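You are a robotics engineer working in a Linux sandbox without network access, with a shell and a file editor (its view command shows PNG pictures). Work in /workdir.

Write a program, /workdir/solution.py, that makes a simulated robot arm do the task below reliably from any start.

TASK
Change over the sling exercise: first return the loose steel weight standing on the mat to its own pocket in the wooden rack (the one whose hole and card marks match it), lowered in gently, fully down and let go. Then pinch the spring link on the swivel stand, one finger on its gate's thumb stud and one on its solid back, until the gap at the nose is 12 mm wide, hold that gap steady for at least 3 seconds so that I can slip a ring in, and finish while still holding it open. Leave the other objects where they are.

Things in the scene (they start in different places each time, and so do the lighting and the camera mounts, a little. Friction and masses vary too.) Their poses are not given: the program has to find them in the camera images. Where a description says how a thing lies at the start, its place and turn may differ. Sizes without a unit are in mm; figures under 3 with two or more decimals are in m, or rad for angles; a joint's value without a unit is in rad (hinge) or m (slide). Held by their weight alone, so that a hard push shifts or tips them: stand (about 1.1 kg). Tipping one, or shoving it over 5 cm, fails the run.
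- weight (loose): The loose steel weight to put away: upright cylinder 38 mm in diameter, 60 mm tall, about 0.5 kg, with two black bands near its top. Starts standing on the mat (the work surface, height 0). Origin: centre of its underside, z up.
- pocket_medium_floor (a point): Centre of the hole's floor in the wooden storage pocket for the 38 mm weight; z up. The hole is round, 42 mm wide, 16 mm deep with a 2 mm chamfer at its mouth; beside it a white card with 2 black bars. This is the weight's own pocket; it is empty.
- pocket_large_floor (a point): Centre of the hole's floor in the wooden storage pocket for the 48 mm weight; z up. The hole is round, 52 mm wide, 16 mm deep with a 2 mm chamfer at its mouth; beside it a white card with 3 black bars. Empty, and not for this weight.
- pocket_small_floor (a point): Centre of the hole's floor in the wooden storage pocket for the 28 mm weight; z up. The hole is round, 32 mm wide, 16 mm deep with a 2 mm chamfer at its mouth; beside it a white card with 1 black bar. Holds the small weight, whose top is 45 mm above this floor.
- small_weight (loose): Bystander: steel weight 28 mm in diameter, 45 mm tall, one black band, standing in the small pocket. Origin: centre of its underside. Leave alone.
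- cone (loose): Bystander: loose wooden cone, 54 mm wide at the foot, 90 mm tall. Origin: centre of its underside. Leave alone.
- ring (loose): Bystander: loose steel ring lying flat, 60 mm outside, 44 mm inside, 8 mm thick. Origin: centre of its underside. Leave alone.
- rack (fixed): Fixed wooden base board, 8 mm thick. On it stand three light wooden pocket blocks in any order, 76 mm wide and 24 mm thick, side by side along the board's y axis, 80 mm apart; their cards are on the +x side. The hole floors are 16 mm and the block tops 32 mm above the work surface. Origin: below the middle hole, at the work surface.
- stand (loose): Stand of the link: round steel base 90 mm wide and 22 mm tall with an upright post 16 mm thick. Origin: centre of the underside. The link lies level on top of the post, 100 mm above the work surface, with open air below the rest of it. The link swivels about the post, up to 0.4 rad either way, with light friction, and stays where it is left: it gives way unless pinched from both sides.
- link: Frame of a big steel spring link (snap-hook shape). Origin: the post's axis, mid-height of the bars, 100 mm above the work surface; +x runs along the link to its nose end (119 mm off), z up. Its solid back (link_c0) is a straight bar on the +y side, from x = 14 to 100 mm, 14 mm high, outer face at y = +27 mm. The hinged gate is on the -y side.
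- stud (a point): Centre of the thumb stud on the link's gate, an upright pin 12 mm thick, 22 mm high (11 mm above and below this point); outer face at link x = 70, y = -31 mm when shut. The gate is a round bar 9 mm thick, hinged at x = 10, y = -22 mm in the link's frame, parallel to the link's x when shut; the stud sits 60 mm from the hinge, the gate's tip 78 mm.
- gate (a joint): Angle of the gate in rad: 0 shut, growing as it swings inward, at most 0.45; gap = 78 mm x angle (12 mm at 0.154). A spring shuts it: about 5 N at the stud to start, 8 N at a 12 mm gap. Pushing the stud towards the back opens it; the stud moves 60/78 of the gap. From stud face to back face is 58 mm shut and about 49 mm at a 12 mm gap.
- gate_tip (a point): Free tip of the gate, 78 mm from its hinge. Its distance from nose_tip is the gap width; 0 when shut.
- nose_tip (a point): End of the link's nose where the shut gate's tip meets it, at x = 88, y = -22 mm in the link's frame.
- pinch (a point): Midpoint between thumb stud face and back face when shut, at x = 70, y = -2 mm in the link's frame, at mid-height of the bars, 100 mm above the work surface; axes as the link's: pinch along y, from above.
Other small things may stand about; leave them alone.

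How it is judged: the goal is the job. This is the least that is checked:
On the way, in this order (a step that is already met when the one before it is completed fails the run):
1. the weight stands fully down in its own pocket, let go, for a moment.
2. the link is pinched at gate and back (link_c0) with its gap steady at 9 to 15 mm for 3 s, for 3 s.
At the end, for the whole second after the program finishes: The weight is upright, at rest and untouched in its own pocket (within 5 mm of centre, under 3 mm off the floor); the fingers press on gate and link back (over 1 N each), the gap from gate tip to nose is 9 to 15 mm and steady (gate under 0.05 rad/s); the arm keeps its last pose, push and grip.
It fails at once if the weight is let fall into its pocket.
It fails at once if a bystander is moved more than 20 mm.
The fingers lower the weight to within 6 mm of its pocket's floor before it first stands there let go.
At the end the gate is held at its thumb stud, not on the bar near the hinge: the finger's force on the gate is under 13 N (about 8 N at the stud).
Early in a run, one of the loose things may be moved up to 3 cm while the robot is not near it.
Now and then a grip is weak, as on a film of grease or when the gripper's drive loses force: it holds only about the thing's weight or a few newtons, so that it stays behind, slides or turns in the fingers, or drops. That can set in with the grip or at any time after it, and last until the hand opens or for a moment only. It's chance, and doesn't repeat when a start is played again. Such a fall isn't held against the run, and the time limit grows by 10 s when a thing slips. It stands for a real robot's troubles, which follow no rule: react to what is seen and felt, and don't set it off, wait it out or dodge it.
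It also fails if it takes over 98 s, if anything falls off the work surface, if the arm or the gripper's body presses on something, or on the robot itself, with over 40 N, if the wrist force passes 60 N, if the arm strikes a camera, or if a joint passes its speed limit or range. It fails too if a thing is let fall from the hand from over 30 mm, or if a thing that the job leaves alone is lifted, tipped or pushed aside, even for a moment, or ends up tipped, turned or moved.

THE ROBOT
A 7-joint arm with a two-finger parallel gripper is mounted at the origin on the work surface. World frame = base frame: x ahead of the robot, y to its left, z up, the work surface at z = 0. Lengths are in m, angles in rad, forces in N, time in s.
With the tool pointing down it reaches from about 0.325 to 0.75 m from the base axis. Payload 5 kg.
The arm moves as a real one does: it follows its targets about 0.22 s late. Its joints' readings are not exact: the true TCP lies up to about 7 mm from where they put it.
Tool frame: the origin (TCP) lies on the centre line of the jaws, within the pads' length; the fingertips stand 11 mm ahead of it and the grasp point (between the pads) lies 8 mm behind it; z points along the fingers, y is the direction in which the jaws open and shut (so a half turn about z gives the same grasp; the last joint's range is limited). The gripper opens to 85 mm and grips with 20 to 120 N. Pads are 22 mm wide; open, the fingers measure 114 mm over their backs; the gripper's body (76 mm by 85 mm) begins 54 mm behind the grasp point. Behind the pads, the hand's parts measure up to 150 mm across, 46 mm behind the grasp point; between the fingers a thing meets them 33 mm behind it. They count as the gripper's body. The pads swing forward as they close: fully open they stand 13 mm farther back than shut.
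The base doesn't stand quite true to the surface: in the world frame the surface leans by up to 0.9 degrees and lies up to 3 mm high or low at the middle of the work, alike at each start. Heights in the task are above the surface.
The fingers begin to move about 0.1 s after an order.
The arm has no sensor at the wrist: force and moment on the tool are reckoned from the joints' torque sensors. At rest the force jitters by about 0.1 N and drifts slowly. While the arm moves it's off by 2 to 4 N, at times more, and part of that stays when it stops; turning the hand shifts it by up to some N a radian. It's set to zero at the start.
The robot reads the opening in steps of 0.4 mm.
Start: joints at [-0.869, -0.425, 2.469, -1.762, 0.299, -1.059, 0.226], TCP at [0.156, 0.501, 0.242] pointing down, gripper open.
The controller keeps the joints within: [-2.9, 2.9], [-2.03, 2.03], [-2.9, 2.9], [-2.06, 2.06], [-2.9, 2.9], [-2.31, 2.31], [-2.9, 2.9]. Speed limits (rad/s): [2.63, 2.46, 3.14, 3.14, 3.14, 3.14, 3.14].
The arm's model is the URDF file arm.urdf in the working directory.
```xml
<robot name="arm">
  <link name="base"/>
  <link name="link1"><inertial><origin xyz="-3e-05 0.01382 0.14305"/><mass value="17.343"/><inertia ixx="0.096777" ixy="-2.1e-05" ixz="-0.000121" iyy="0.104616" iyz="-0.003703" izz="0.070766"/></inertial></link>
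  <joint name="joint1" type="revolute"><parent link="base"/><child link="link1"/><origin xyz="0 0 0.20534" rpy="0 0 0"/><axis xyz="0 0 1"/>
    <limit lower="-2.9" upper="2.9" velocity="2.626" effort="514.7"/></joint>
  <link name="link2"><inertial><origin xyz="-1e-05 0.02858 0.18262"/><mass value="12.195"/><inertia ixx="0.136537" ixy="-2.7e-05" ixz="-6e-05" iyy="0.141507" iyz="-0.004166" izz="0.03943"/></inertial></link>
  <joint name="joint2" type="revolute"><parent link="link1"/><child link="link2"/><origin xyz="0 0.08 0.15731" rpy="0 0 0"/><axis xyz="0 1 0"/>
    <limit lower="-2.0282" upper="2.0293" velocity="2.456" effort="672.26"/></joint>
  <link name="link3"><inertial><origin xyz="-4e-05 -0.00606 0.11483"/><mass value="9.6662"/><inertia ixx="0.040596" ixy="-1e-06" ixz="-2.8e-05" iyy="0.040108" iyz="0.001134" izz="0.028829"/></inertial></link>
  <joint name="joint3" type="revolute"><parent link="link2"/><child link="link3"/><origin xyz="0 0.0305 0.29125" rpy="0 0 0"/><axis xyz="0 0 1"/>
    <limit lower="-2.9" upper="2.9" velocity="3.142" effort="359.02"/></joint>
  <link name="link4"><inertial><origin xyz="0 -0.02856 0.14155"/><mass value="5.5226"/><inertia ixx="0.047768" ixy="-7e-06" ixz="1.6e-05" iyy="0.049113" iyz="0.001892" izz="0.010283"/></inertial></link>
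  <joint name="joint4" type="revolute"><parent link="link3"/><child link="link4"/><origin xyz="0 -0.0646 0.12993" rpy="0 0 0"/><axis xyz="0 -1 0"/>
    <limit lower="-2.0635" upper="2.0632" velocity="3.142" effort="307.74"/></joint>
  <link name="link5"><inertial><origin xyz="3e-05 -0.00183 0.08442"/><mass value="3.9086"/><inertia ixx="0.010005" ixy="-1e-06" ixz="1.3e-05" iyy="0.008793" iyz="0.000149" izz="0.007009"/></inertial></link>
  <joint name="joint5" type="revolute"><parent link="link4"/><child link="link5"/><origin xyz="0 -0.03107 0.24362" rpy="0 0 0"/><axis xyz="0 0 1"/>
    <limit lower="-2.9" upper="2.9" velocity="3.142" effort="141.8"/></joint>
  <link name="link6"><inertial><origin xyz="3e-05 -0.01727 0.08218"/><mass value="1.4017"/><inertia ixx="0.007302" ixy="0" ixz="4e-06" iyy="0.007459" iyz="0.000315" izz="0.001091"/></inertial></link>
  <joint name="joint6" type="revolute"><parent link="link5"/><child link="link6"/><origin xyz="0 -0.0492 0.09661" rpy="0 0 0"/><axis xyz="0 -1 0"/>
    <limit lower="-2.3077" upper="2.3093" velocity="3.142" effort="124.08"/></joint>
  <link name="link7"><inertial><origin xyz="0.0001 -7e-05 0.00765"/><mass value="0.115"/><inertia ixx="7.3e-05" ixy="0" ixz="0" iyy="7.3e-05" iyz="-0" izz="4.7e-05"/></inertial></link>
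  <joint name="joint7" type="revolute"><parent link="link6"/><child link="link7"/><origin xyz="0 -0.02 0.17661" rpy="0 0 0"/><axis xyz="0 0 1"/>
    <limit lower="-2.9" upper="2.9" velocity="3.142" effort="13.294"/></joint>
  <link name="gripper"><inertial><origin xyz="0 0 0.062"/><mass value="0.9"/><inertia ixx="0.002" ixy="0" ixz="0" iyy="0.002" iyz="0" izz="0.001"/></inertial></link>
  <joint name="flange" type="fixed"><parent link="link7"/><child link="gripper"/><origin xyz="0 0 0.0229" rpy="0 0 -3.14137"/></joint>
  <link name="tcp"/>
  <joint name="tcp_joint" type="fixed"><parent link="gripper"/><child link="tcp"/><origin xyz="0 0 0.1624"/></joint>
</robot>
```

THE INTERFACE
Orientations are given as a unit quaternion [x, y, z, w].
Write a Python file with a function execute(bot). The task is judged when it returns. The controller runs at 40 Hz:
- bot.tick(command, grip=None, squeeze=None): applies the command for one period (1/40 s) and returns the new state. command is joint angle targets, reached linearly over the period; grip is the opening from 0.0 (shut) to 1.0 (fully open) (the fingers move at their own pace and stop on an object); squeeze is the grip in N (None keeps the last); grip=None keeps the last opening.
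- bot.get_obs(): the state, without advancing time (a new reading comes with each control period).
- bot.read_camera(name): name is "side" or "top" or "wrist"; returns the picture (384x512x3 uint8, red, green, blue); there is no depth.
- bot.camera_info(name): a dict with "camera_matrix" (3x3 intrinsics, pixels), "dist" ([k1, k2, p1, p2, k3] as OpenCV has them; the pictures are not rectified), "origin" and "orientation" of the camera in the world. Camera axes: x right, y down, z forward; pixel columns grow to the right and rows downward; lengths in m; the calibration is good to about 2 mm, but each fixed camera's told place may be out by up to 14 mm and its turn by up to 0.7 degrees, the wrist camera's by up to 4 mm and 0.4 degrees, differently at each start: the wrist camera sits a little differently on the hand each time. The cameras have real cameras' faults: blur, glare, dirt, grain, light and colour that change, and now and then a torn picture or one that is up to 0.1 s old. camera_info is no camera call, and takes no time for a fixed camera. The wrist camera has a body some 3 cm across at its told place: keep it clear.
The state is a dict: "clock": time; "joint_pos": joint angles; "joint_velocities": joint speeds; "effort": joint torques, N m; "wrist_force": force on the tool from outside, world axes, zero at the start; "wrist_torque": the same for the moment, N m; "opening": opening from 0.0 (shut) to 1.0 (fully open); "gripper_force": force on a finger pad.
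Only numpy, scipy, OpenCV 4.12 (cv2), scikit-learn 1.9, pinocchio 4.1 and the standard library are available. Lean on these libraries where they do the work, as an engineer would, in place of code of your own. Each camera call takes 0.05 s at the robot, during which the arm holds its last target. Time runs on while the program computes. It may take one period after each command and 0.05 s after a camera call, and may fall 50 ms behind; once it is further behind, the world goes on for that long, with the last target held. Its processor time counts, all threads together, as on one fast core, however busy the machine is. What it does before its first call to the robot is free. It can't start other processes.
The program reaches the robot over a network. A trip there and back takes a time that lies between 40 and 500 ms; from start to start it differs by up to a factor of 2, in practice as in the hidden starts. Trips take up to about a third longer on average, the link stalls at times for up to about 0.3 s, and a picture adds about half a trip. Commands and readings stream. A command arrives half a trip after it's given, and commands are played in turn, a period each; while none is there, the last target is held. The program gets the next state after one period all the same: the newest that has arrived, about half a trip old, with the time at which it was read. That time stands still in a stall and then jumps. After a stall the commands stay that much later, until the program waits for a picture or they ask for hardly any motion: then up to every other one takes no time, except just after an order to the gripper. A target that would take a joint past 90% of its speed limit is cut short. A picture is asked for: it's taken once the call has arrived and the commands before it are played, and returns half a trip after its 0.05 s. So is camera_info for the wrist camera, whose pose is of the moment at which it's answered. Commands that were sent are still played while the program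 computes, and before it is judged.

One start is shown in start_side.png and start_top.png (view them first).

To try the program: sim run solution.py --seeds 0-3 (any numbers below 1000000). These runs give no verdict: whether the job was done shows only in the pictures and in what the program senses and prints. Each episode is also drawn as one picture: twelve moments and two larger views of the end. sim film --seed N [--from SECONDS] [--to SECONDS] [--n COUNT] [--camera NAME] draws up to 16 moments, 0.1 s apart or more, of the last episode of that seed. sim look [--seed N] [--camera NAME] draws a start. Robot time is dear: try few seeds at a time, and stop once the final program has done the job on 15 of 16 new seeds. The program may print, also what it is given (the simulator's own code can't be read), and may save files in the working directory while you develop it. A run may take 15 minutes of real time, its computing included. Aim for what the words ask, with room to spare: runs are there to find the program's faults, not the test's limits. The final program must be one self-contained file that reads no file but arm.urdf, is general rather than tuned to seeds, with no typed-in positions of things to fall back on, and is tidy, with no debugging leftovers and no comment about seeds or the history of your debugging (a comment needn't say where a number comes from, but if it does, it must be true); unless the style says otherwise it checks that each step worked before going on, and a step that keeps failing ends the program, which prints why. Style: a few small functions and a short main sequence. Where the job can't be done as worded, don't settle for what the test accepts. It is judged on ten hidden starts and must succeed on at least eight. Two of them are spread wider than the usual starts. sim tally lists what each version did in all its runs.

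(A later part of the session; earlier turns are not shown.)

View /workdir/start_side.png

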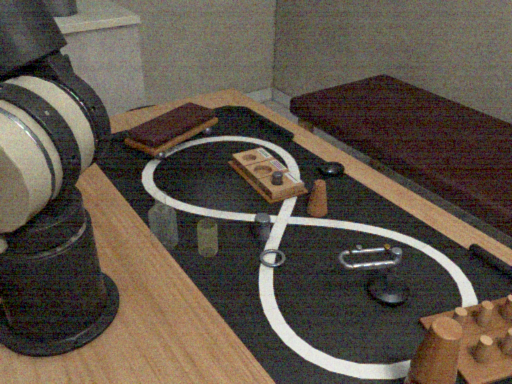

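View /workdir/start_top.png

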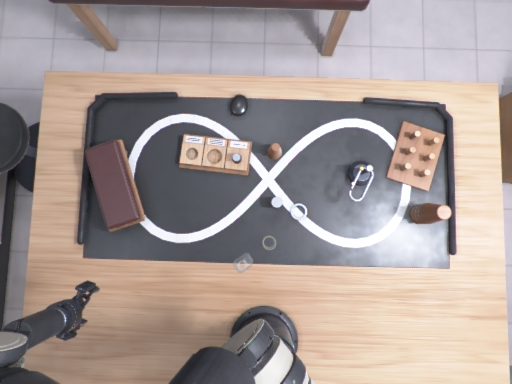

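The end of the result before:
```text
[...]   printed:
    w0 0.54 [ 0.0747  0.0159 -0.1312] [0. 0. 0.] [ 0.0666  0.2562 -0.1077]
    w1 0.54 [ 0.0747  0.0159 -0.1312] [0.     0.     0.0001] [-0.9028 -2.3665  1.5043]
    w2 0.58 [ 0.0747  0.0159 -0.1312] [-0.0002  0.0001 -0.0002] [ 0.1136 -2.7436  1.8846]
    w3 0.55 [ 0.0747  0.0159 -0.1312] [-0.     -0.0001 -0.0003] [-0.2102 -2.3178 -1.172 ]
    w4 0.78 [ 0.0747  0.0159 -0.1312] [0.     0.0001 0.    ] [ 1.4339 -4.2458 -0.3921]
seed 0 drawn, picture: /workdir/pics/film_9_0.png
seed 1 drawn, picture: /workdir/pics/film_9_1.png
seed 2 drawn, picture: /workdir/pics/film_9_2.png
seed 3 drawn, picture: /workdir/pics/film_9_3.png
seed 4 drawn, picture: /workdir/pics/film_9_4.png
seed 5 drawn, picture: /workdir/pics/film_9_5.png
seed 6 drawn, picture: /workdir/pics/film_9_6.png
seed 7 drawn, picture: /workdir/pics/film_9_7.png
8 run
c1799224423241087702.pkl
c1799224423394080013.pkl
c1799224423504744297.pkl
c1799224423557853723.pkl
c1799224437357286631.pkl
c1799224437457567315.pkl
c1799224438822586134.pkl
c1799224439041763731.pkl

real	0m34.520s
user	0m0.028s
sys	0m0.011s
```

```bash
cd /workdir; python3 -c "
import cv2,numpy as np,pickle,glob
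D=[pickle.load(open(f,'rb')) for f in sorted(glob.glob('data/c*.pkl'))]
for k in range(2):
  cv2.imwrite(f'm{k}.png',np.vstack([np.hstack([d[n][0][...,::-1] for n in ['w1','w2','w3','w4']]) for d in D[4*k:4*k+4]]))
"
```

View /workdir/m0.png

View /workdir/m1.png

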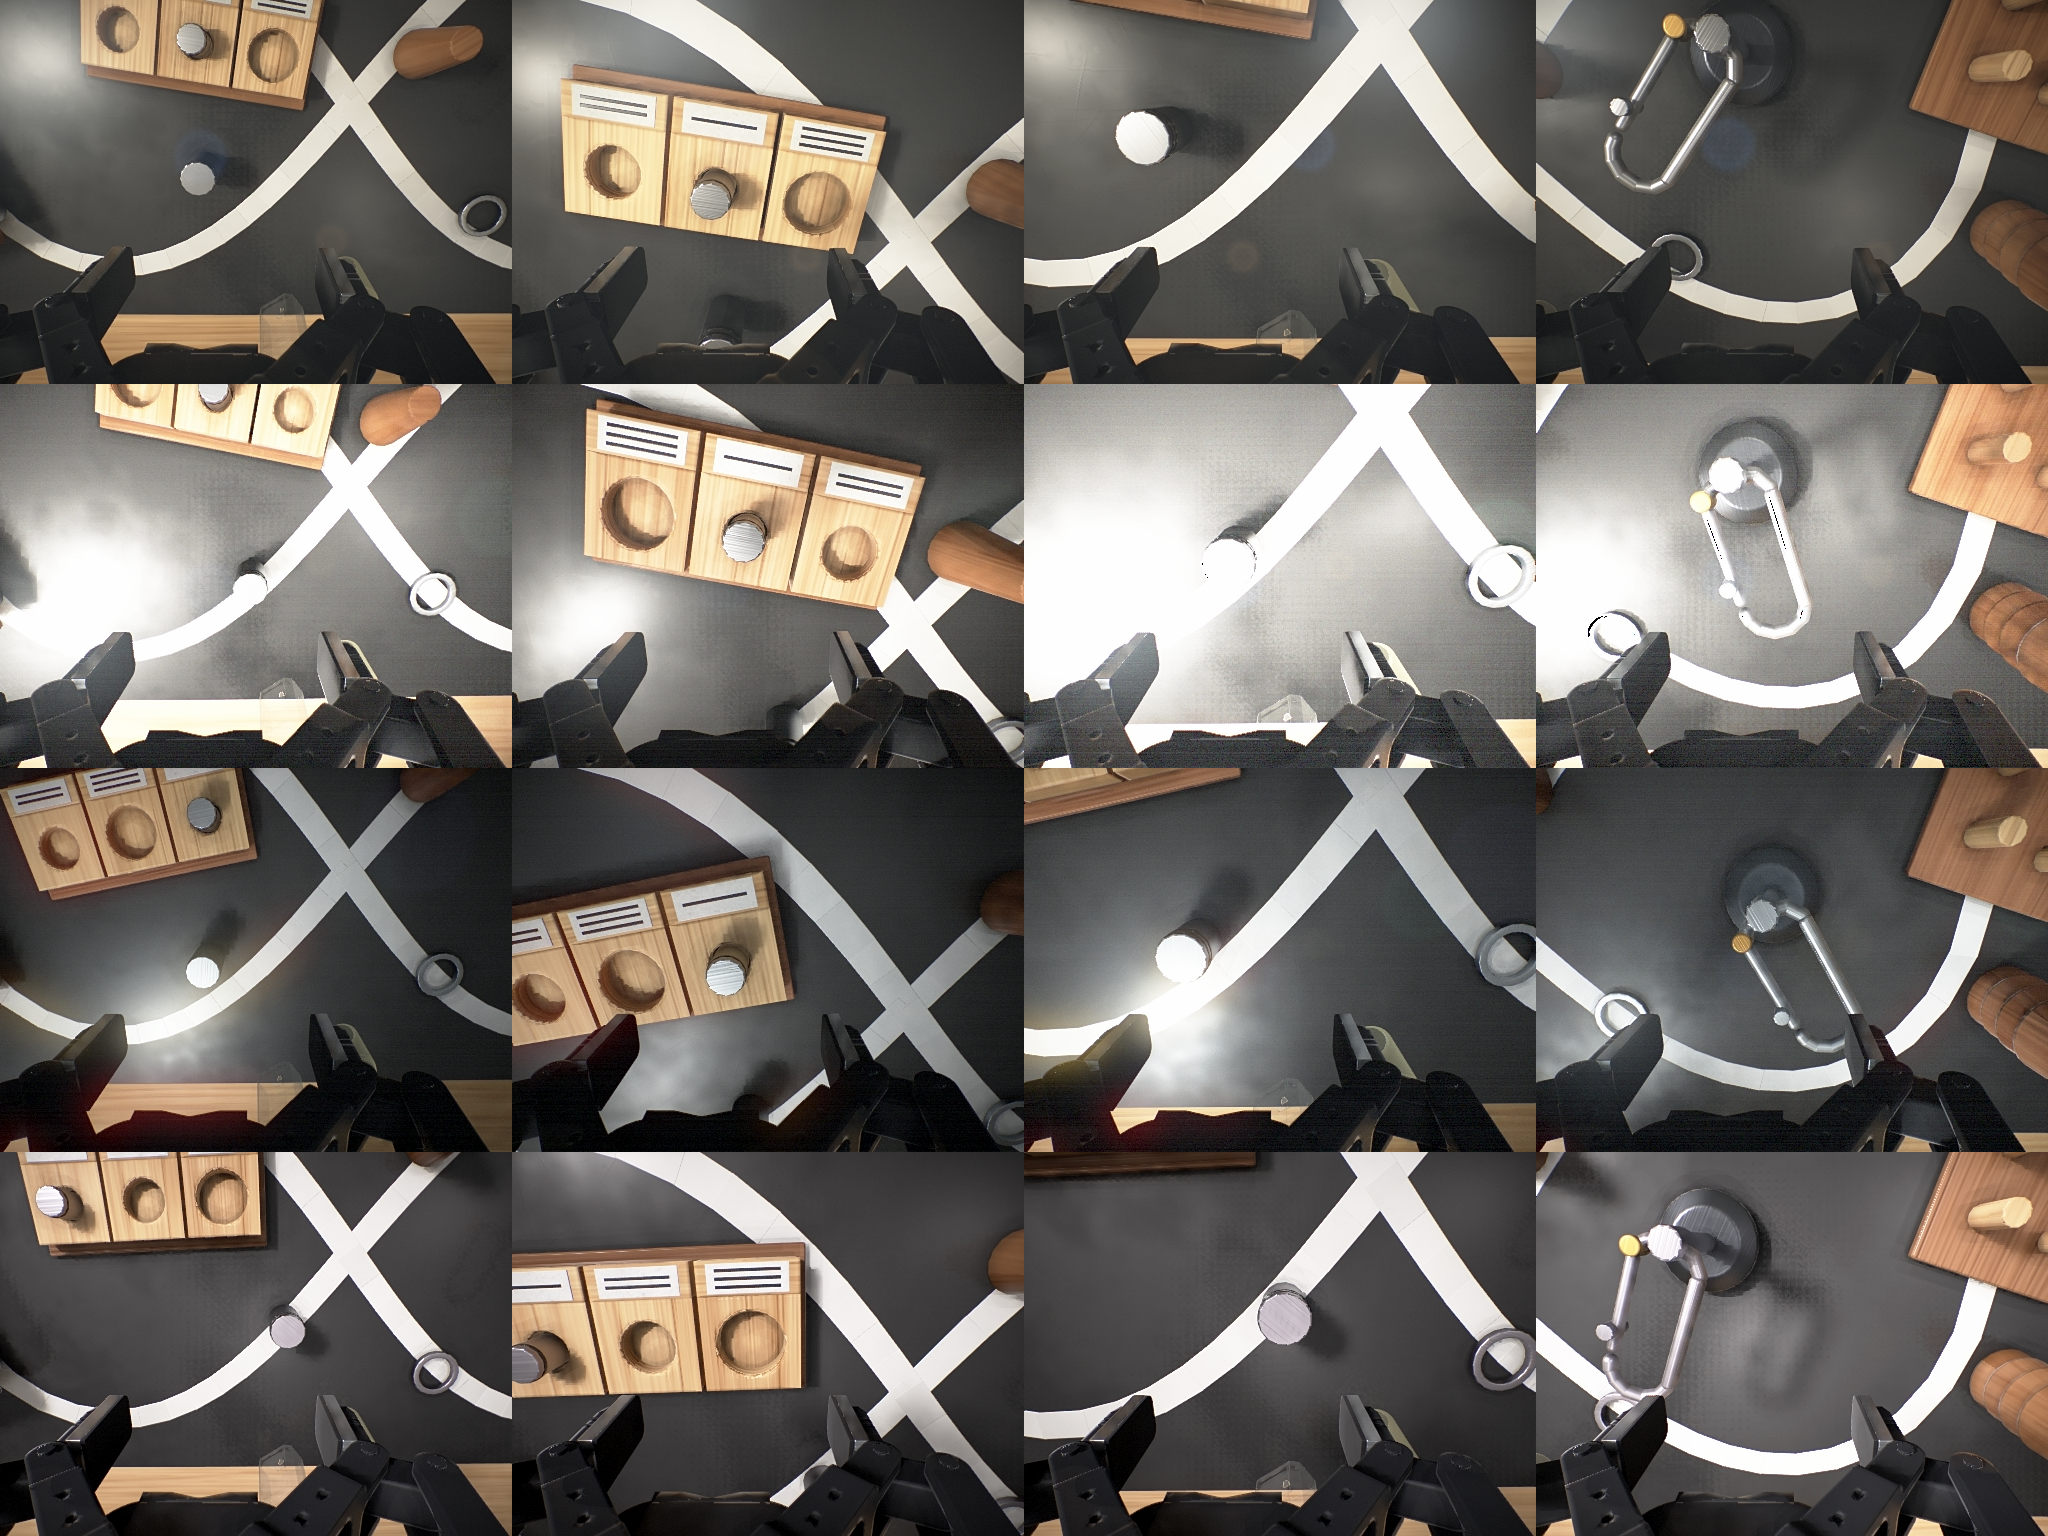

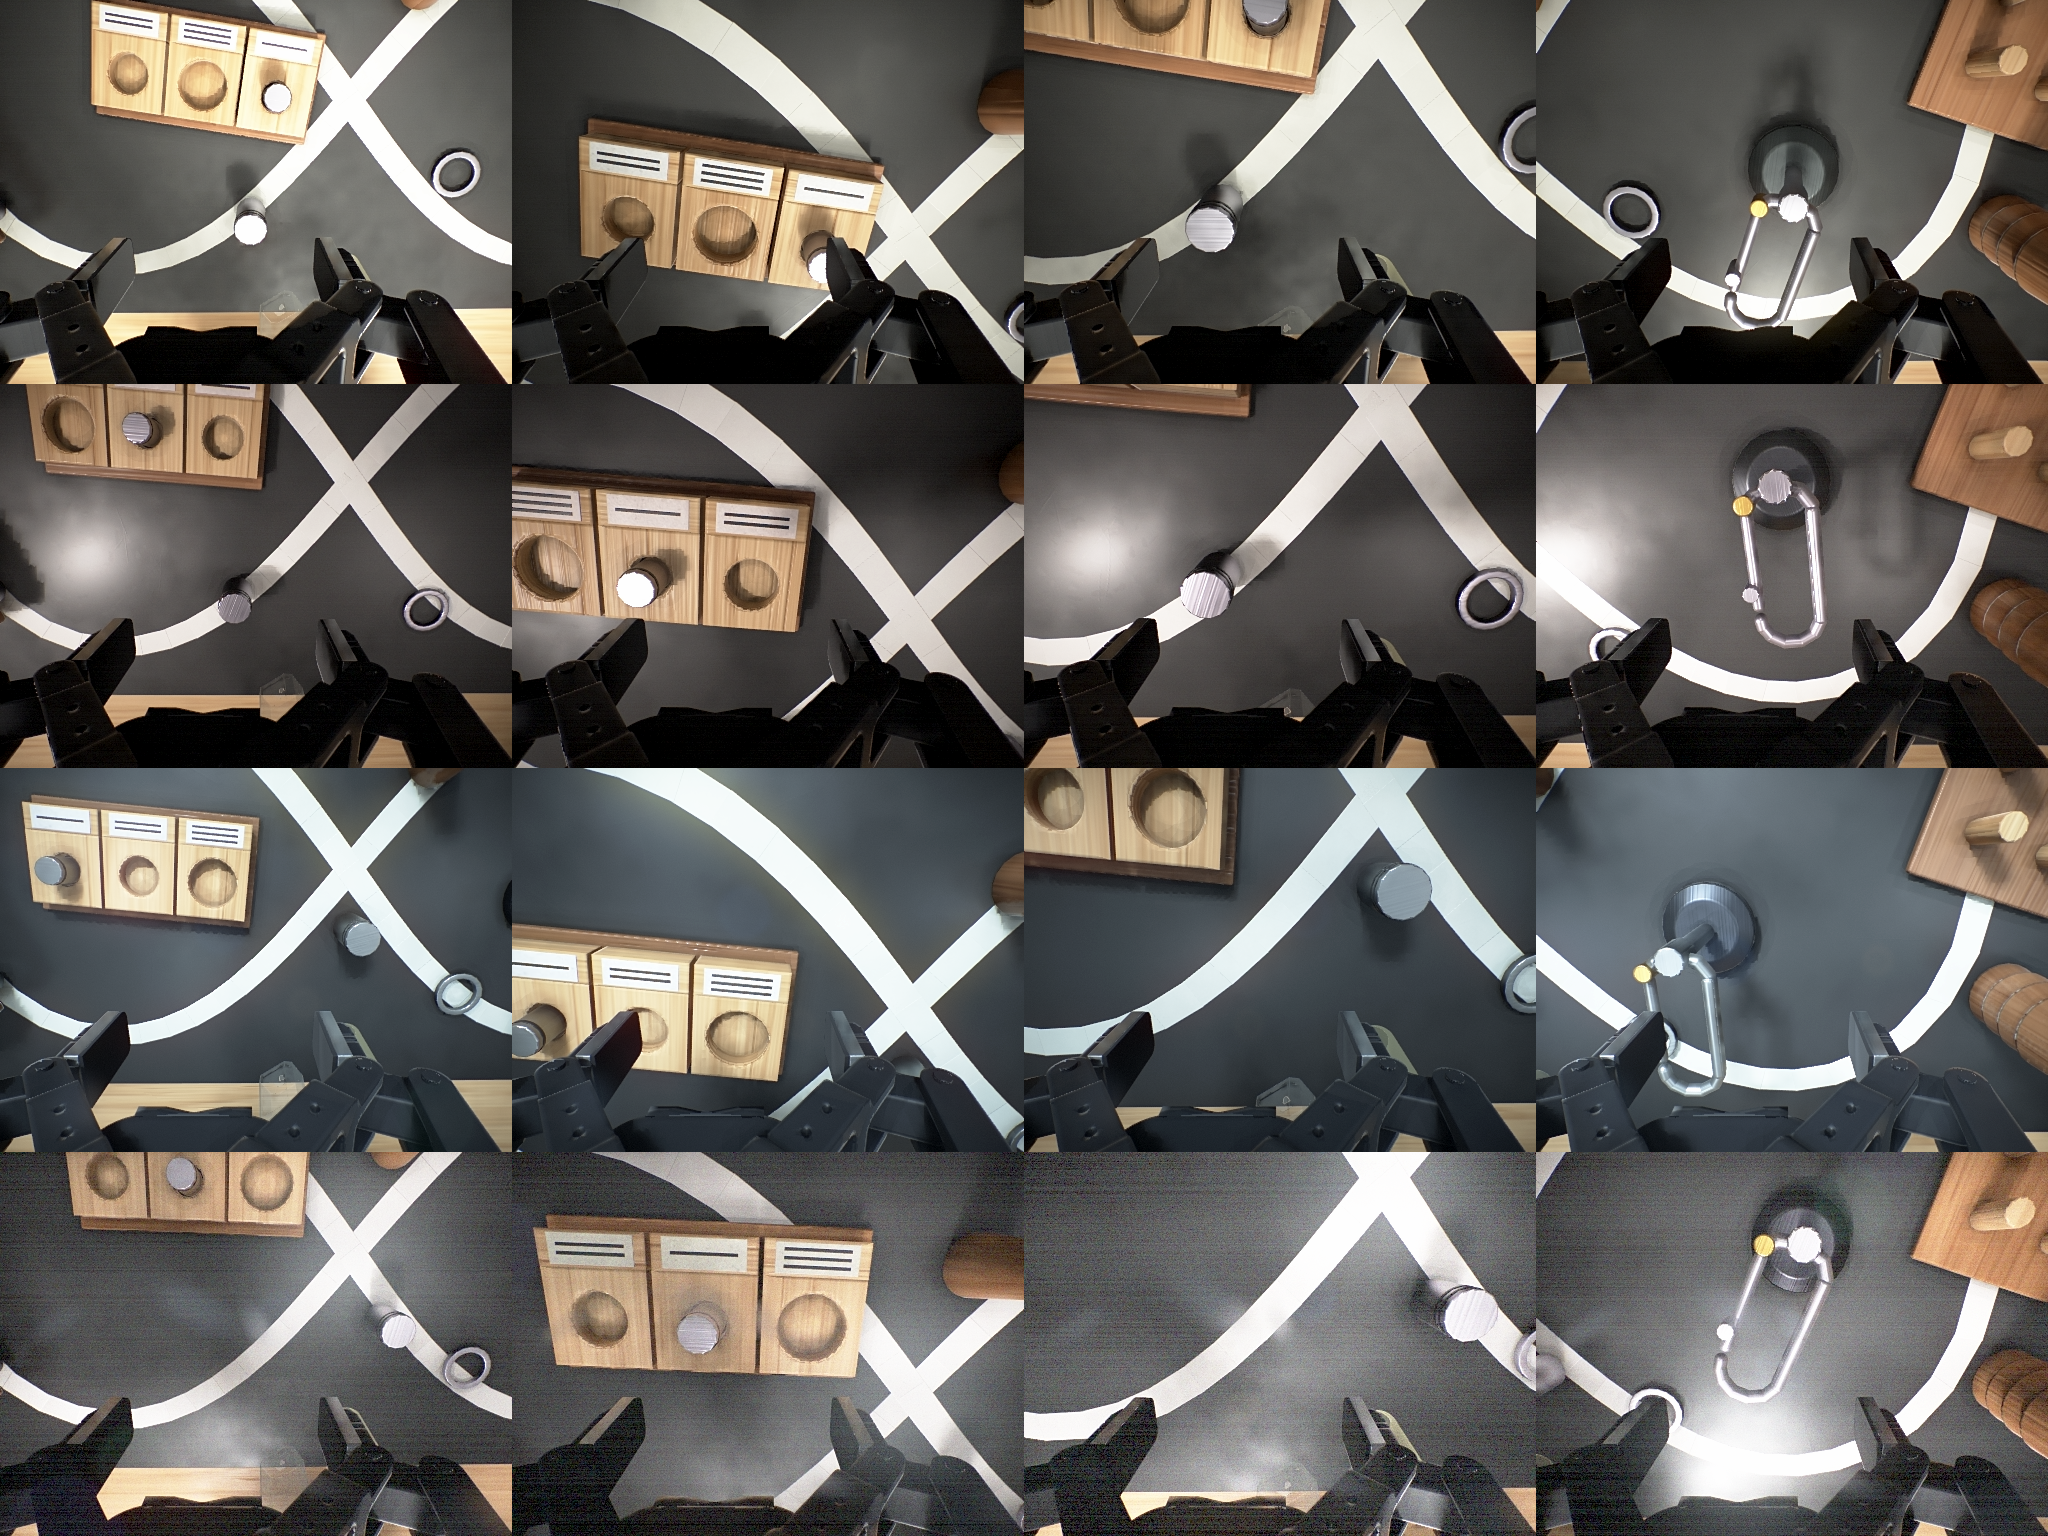

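```bash
cd /workdir; cat > dev/ortho.py <<'E'
import cv2,numpy as np,pickle,glob
from scipy.spatial.transform import Rotation as R
D=[pickle.load(open(f,'rb')) for f in sorted(glob.glob('data/c*.pkl'))]
def back(v,uv,z):
    i=v[1];n=cv2.undistortPoints(np.array([[uv]],float),i['camera_matrix'],i['dist']).ravel()
    r=R.from_quat(i['orientation']).apply([*n,1]);return i['origin']+r*(z-i['origin'][2])/r[2]
def ortho(v,o,yaw,xs,ys,s=5):
    i=v[1];X,Y=np.meshgrid(np.arange(xs[0]*s,xs[1]*s)/s/1000,np.arange(ys[1]*s,ys[0]*s,-1)/s/1000)
    P=R.from_euler('z',yaw).apply(np.c_[X.ravel(),Y.ravel(),0*X.ravel()])+o
    c=R.from_quat(i['orientation']).inv().apply(P-i['origin'])
    uv=cv2.projectPoints(c,np.zeros(3),np.zeros(3),i['camera_matrix'],i['dist'])[0].reshape(*X.shape,2).astype(np.float32)
    im=cv2.remap(v[0],uv,None,cv2.INTER_CUBIC)[...,::-1].copy()
    for x in range(xs[0],xs[1],10):
        cv2.putText(im,str(x),((x-xs[0])*s,12),0,.35,(0,255,0))
        for y in range(ys[0],ys[1],10):
            cv2.circle(im,((x-xs[0])*s,(ys[1]-y)*s),1,(0,0,255),-1);cv2.putText(im,str(y),(0,(ys[1]-y)*s),0,.35,(0,255,0))
    return im
if __name__=='__main__':
    L=[]
    for k,a,b in [(5,(238,102),(214,211)),(3,(129,89),(69,180))]:
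        v=D[k]['w4'];o=back(v,a,.11);s=back(v,b,.111);print(np.linalg.norm(s-o),np.hypot(70,25));yaw=np.arctan2(*(s-o)[1::-1])+np.arctan2(25,70);o[2]=.1
        L.append(ortho(v,o,yaw,(-30,140),(-50,50)))
    cv2.imwrite('m0.png',np.vstack(L))
    L=[]
    for k,a,b in [(0,(100,172),(305,203)),(7,(88,167),(299,174))]:
        v=D[k]['w2'];a=back(v,a,.032);b=back(v,b,.032);print(np.linalg.norm(a-b));yaw=np.arctan2(*(a-b)[1::-1])-np.pi/2
        L.append(ortho(v,(a+b)/2,yaw,(-70,100),(-140,140),4))
    cv2.imwrite('m1.png',np.hstack(L))
E
python3 dev/ortho.py
```

View /workdir/m0.png

View /workdir/m1.png

```text
0.07420110041327953 74.33034373659252
0.07476372921913632 74.33034373659252
0.15856310171892357
0.15974519893778621
```

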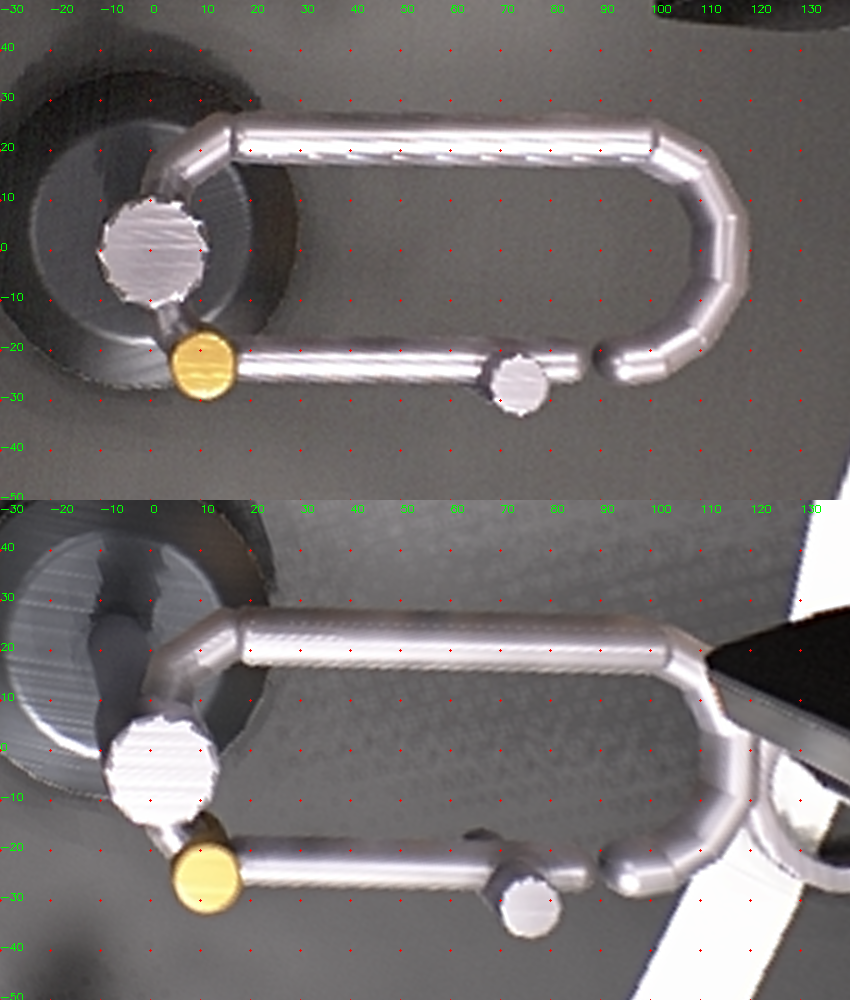

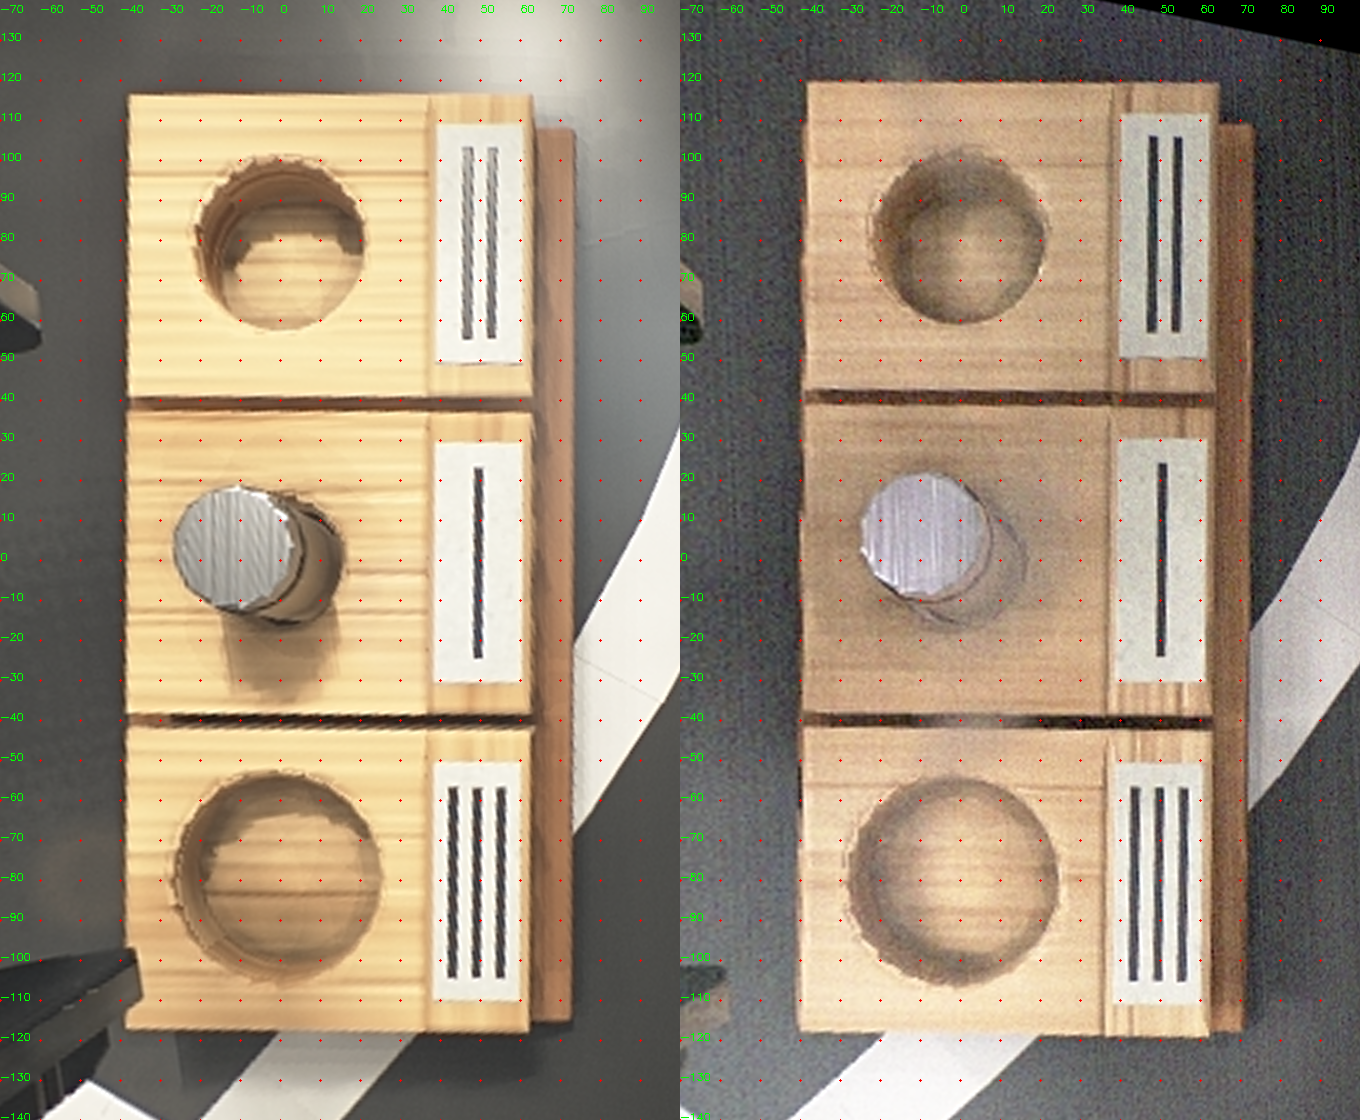

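```bash
cd /workdir; mkdir -p tops; for s in $(seq 100 139); do f=$(sim look --seed $s --camera top | awk '{print $2}'); mv $f tops/$s.png; done
cat > dev/vis.py <<'E'
from dataclasses import dataclass
import cv2
import numpy as np
from scipy.optimize import least_squares
from scipy.spatial.transform import Rotation

MM = 1e-3
BLOCK_TOP, POCKET_FLOOR, POCKET_PITCH = 32 * MM, 16 * MM, 80 * MM
WEIGHT_HEIGHT, LINK_HEIGHT = 60 * MM, 100 * MM
HAND_IN_PICTURE = np.array([(0, 295), (25, 285), (110, 228), (142, 228), (142, 318), (308, 318),
                            (308, 228), (345, 228), (395, 285), (455, 285), (512, 320), (512, 384), (0, 384)])

def frame(position, rotvec=(0, 0, 0)):
    pose = np.eye(4)
    pose[:3, :3] = cv2.Rodrigues(np.array(rotvec, float))[0]
    pose[:3, 3] = position
    return pose

def apply(pose, points):
    return np.asarray(points) @ pose[:3, :3].T + pose[:3, 3]

def yaw_of(pose):
    return np.arctan2(pose[1, 0], pose[0, 0])

def polyline(corners, z, step=3.0):
    """Edge samples (point, point 1 mm further along the edge) of a level line given in mm."""
    samples = []
    for a, b in zip(corners[:-1], corners[1:]):
        a, b = np.array([*a, z], float), np.array([*b, z], float)
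        length = np.linalg.norm(b - a)
        count = max(1, round(length / step))
        points = a + np.outer((np.arange(count) + 0.5) / count, b - a)
        samples.append(np.stack([points, points + (b - a) / length], axis=1))
    return np.concatenate(samples) * MM

def arc(x, y, z, radius, start=0.0, end=2 * np.pi, step=2.0):
    angles = np.linspace(start, end, round(radius * (end - start) / step) + 1)
    return polyline(np.c_[x + radius * np.cos(angles), y + radius * np.sin(angles)], z)

def box(x0, x1, y0, y1, z):
    return polyline([(x0, y0), (x1, y0), (x1, y1), (x0, y1), (x0, y0)], z, step=5)

RACK = np.concatenate([part for y in (-80, 0, 80) for part in
                       (box(-38, 64, y - 38, y + 38, 0), box(40, 62, y - 30, y + 30, 0.5))])
WEIGHT = arc(0, 0, 0, 19)
LINK = np.concatenate([
    polyline([(17, 27), (101, 27), (112, 21), (119, 7), (119, -7), (112, -21), (101, -27), (93, -27)], 0),
    polyline([(17, 17), (99, 17), (105, 13.5), (109, 5), (109, -5), (105, -13.5), (99, -17), (93, -17)], 0),
    polyline([(18, -26.5), (62, -26.5)], 0), polyline([(18, -17.5), (62, -17.5)], 0),
    arc(0, 0, 10, 11), arc(10, -22, 9, 6.5), arc(70, -25, 11, 6)])

@dataclass
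class View:
    image: np.ndarray
    clear: np.ndarray
    matrix: np.ndarray
    camera: np.ndarray

    def project(self, points, shift=np.eye(4)):
        rays = apply(np.linalg.inv(self.camera @ shift), points) @ self.matrix.T
        return rays[..., :2] / rays[..., 2:]

def make_view(picture, info, camera, wrist):
    clear = np.zeros(picture.shape[:2], np.uint8)
    clear[4:-4, 4:-4] = 1
    if wrist:
        cv2.fillPoly(clear, [HAND_IN_PICTURE], 0)
    matrix, dist = np.array(info["camera_matrix"]), np.array(info["dist"])
    image = cv2.undistort(picture, matrix, dist).astype(np.float32)
    return View(cv2.GaussianBlur(image, (0, 0), 0.7), clear, matrix, camera)

def edge_field(view, corner, size, cell):
    """Edge direction (as cos and sin of twice its angle) on a level grid that starts at corner."""
    plane = np.c_[[cell, 0, 0, 0], [0, cell, 0, 0], [*corner, 1]]
    warp = view.matrix @ (np.linalg.inv(view.camera) @ plane)[:3]
    flags = cv2.INTER_LINEAR | cv2.WARP_INVERSE_MAP
    flat = cv2.warpPerspective(view.image, warp, size, flags=flags)
    clear = cv2.erode(cv2.warpPerspective(view.clear, warp, size, flags=flags), None)
    gx, gy = (cv2.Sobel(flat, cv2.CV_32F, *order, scale=1 / 8) for order in ((1, 0), (0, 1)))
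    xx, yy, xy = (cv2.transform(term, np.ones((1, 3)) / 3) for term in (gx * gx, gy * gy, gx * gy))
    gain = clear / (xx + yy + EPS ** 2)
    return cv2.GaussianBlur(np.dstack([(xx - yy) * gain, 2 * xy * gain]), (0, 0), 0.7)
EPS=5.
def match_map(view, outline, centre, reach, yaws, cell):
    """How well the outline fits at each yaw and each grid place within reach of centre."""
    middle = outline[:, 0].mean(axis=0) * (1, 1, 0)
    half = int(np.linalg.norm(outline[:, 0] - middle, axis=1).max() / cell * 1.2) + 2
    span = np.round(np.broadcast_to(reach, 2) / cell).astype(int)
    field = edge_field(view, centre - np.r_[span + half, 0] * cell, 2 * (span + half) + 1, cell)
    sight = centre - view.camera[:3, 3]
    scores = []
    for yaw in yaws:
        turned = apply(frame((0, 0, 0), (0, 0, yaw)), outline - middle)
        flat = turned[..., :2] - turned[..., 2:] * sight[:2] / sight[2]
        angle = 2 * np.arctan2(*(flat[:, 1] - flat[:, 0]).T[::-1])
        col, row = np.round(flat[:, 0] / cell).astype(int).T + half
        template = np.zeros((2 * half + 1, 2 * half + 1, 2), np.float32)
        np.add.at(template, (row, col), -np.c_[np.cos(angle), np.sin(angle)] / len(angle))
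        scores.append(cv2.matchTemplate(field, template, cv2.TM_CCORR))
    return np.array(scores), middle, span

def search(views, outline, centre, reach, yaws, cell, count=1, apart=0.04):
    maps = [match_map(view, outline, np.array(centre), reach, yaws, cell) for view in views]
    _, middle, span = maps[0]
    scores = np.mean([m[0] for m in maps], axis=0)
    found = []
    for _ in range(count):
        turn, row, col = np.unravel_index(scores.argmax(), scores.shape)
        place = centre + np.r_[(col, row) - span, 0] * cell
        found.append((frame(place, (0, 0, yaws[turn])) @ frame(-middle), scores.max()))
        n = round(apart / cell)
        scores[:, max(row - n, 0):row + n, max(col - n, 0):col + n] = -1
    return found
E
cat > dev/t1.py <<'E'
import sys,glob,pickle,time;sys.path.insert(0,'dev')
from vis import *
cv2.setNumThreads(1)
D=[pickle.load(open(f,'rb')) for f in sorted(glob.glob('data/c*.pkl'))]
def cam(i): return frame(i['origin'],Rotation.from_quat(i['orientation']).as_rotvec())
def draw(im,v,o,T,c):
    for p in v.project(apply(T,o[:,0])): cv2.circle(im,tuple((p*16).astype(int)),4,c,-1,shift=4)
i=D[0]['top'][1];L=[]
for f in sorted(glob.glob('tops/*.png')):
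    im=cv2.imread(f);v=make_view(im[...,::-1].copy(),i,cam(i),False);t=time.time()
    r=search([v],RACK,(.53,0,.032),(.25,.5),np.arange(0,6.28,.1),.004,2,.1);t1=time.time()
    l=search([v],LINK,(.53,0,.1),(.25,.5),np.arange(0,6.28,.1),.003,3,.06);t2=time.time()
    w=search([v],WEIGHT,(.53,0,.06),(.25,.5),[0],.002,5)
    print(f,[round(float(s),2) for _,s in r],[round(float(s),2) for _,s in l],[round(float(s),2) for _,s in w],'%.2f %.2f'%(t1-t,t2-t1))
    draw(im,v,RACK,r[0][0],(0,0,255));draw(im,v,LINK,l[0][0],(0,255,0))
    for k,(T,s) in enumerate(w): cv2.putText(im,str(k),tuple(v.project(T[:3,3]).astype(int)+(6,4)),0,.4,(255,0,255))
    L.append(im[80:280,110:430])
cv2.imwrite('m0.png',np.vstack([np.hstack(L[k:k+5]) for k in range(0,40,5)]))
E
python3 dev/t1.py
```

View /workdir/m0.png

```text
tops/100.png [0.67, 0.31] [0.66, 0.36, 0.36] [0.62, 0.6, 0.57, 0.56, 0.55] 0.33 0.52
tops/101.png [0.62, 0.29] [0.63, 0.38, 0.36] [0.84, 0.69, 0.59, 0.5, 0.48] 0.32 0.52
tops/102.png [0.65, 0.29] [0.65, 0.35, 0.34] [0.94, 0.63, 0.59, 0.56, 0.53] 0.32 0.48
tops/103.png [0.66, 0.29] [0.67, 0.36, 0.36] [0.84, 0.74, 0.66, 0.66, 0.57] 0.35 0.47
tops/104.png [0.62, 0.31] [0.7, 0.39, 0.37] [0.92, 0.68, 0.66, 0.66, 0.58] 0.32 0.50
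tops/105.png [0.61, 0.27] [0.7, 0.39, 0.36] [0.93, 0.87, 0.61, 0.54, 0.5] 0.30 0.47
tops/106.png [0.67, 0.31] [0.66, 0.38, 0.38] [0.68, 0.57, 0.55, 0.52, 0.52] 0.30 0.48
tops/107.png [0.7, 0.3] [0.65, 0.38, 0.37] [0.87, 0.71, 0.69, 0.59, 0.58] 0.30 0.44
tops/108.png [0.61, 0.31] [0.69, 0.38, 0.35] [0.88, 0.85, 0.57, 0.51, 0.46] 0.29 0.49
tops/109.png [0.67, 0.31] [0.69, 0.4, 0.37] [0.75, 0.69, 0.6, 0.58, 0.54] 0.31 0.48
tops/110.png [0.68, 0.3] [0.63, 0.34, 0.34] [0.9, 0.6, 0.6, 0.59, 0.53] 0.33 0.44
tops/111.png [0.7, 0.31] [0.7, 0.39, 0.38] [0.9, 0.6, 0.58, 0.58, 0.56] 0.28 0.43
tops/112.png [0.67, 0.29] [0.68, 0.38, 0.35] [0.94, 0.81, 0.61, 0.59, 0.54] 0.29 0.42
tops/113.png [0.65, 0.3] [0.67, 0.37, 0.37] [0.66, 0.64, 0.55, 0.55, 0.53] 0.30 0.50
tops/114.png [0.65, 0.29] [0.6, 0.37, 0.37] [0.94, 0.61, 0.59, 0.53, 0.51] 0.33 0.47
tops/115.png [0.56, 0.28] [0.62, 0.37, 0.35] [0.88, 0.82, 0.55, 0.53, 0.48] 0.32 0.48
tops/116.png [0.54, 0.29] [0.62, 0.35, 0.35] [0.8, 0.64, 0.57, 0.52, 0.47] 0.32 0.48
tops/117.png [0.62, 0.32] [0.66, 0.37, 0.37] [0.69, 0.59, 0.58, 0.57, 0.56] 0.32 0.46
tops/118.png [0.64, 0.29] [0.64, 0.36, 0.35] [0.94, 0.69, 0.55, 0.5, 0.49] 0.31 0.43
tops/119.png [0.63, 0.35] [0.67, 0.37, 0.36] [0.66, 0.66, 0.54, 0.54, 0.53] 0.31 0.51
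tops/120.png [0.67, 0.3] [0.67, 0.36, 0.35] [0.82, 0.67, 0.55, 0.53, 0.5] 0.33 0.48
tops/121.png [0.66, 0.32] [0.68, 0.37, 0.35] [0.92, 0.78, 0.63, 0.57, 0.53] 0.33 0.49
tops/122.png [0.65, 0.28] [0.65, 0.36, 0.36] [0.86, 0.72, 0.55, 0.55, 0.5] 0.30 0.45
tops/123.png [0.65, 0.29] [0.61, 0.36, 0.35] [0.58, 0.57, 0.53, 0.51, 0.5] 0.32 0.51
tops/124.png [0.66, 0.34] [0.52, 0.38, 0.36] [0.86, 0.67, 0.61, 0.55, 0.5] 0.34 0.50
tops/125.png [0.66, 0.3] [0.66, 0.35, 0.33] [0.91, 0.83, 0.5, 0.48, 0.45] 0.33 0.48
tops/126.png [0.62, 0.29] [0.71, 0.4, 0.33] [0.88, 0.69, 0.59, 0.58, 0.55] 0.32 0.55
tops/127.png [0.62, 0.32] [0.7, 0.33, 0.33] [0.87, 0.85, 0.56, 0.56, 0.52] 0.31 0.45
tops/128.png [0.68, 0.3] [0.62, 0.37, 0.37] [0.92, 0.69, 0.59, 0.57, 0.55] 0.34 0.50
tops/129.png [0.65, 0.3] [0.52, 0.38, 0.34] [0.89, 0.85, 0.6, 0.59, 0.57] 0.32 0.46
tops/130.png [0.66, 0.31] [0.68, 0.39, 0.37] [0.93, 0.58, 0.55, 0.52, 0.47] 0.32 0.49
tops/131.png [0.63, 0.31] [0.68, 0.37, 0.35] [0.65, 0.62, 0.54, 0.54, 0.52] 0.34 0.48
tops/132.png [0.63, 0.33] [0.69, 0.38, 0.37] [0.93, 0.81, 0.57, 0.56, 0.53] 0.29 0.49
tops/133.png [0.65, 0.31] [0.66, 0.37, 0.35] [0.89, 0.86, 0.57, 0.56, 0.55] 0.35 0.48
tops/134.png [0.64, 0.33] [0.68, 0.35, 0.34] [0.89, 0.58, 0.56, 0.5, 0.49] 0.34 0.50
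tops/135.png [0.66, 0.3] [0.63, 0.37, 0.36] [0.82, 0.67, 0.62, 0.61, 0.56] 0.33 0.46
tops/136.png [0.6, 0.31] [0.7, 0.38, 0.37] [0.89, 0.74, 0.69, 0.57, 0.55] 0.34 0.50
tops/137.png [0.66, 0.31] [0.68, 0.37, 0.36] [0.94, 0.61, 0.58, 0.57, 0.54] 0.32 0.49
tops/138.png [0.68, 0.3] [0.66, 0.4, 0.37] [0.86, 0.64, 0.59, 0.58, 0.51] 0.35 0.52
tops/139.png [0.68, 0.35] [0.66, 0.38, 0.35] [0.7, 0.66, 0.63, 0.55, 0.53] 0.34 0.46
```

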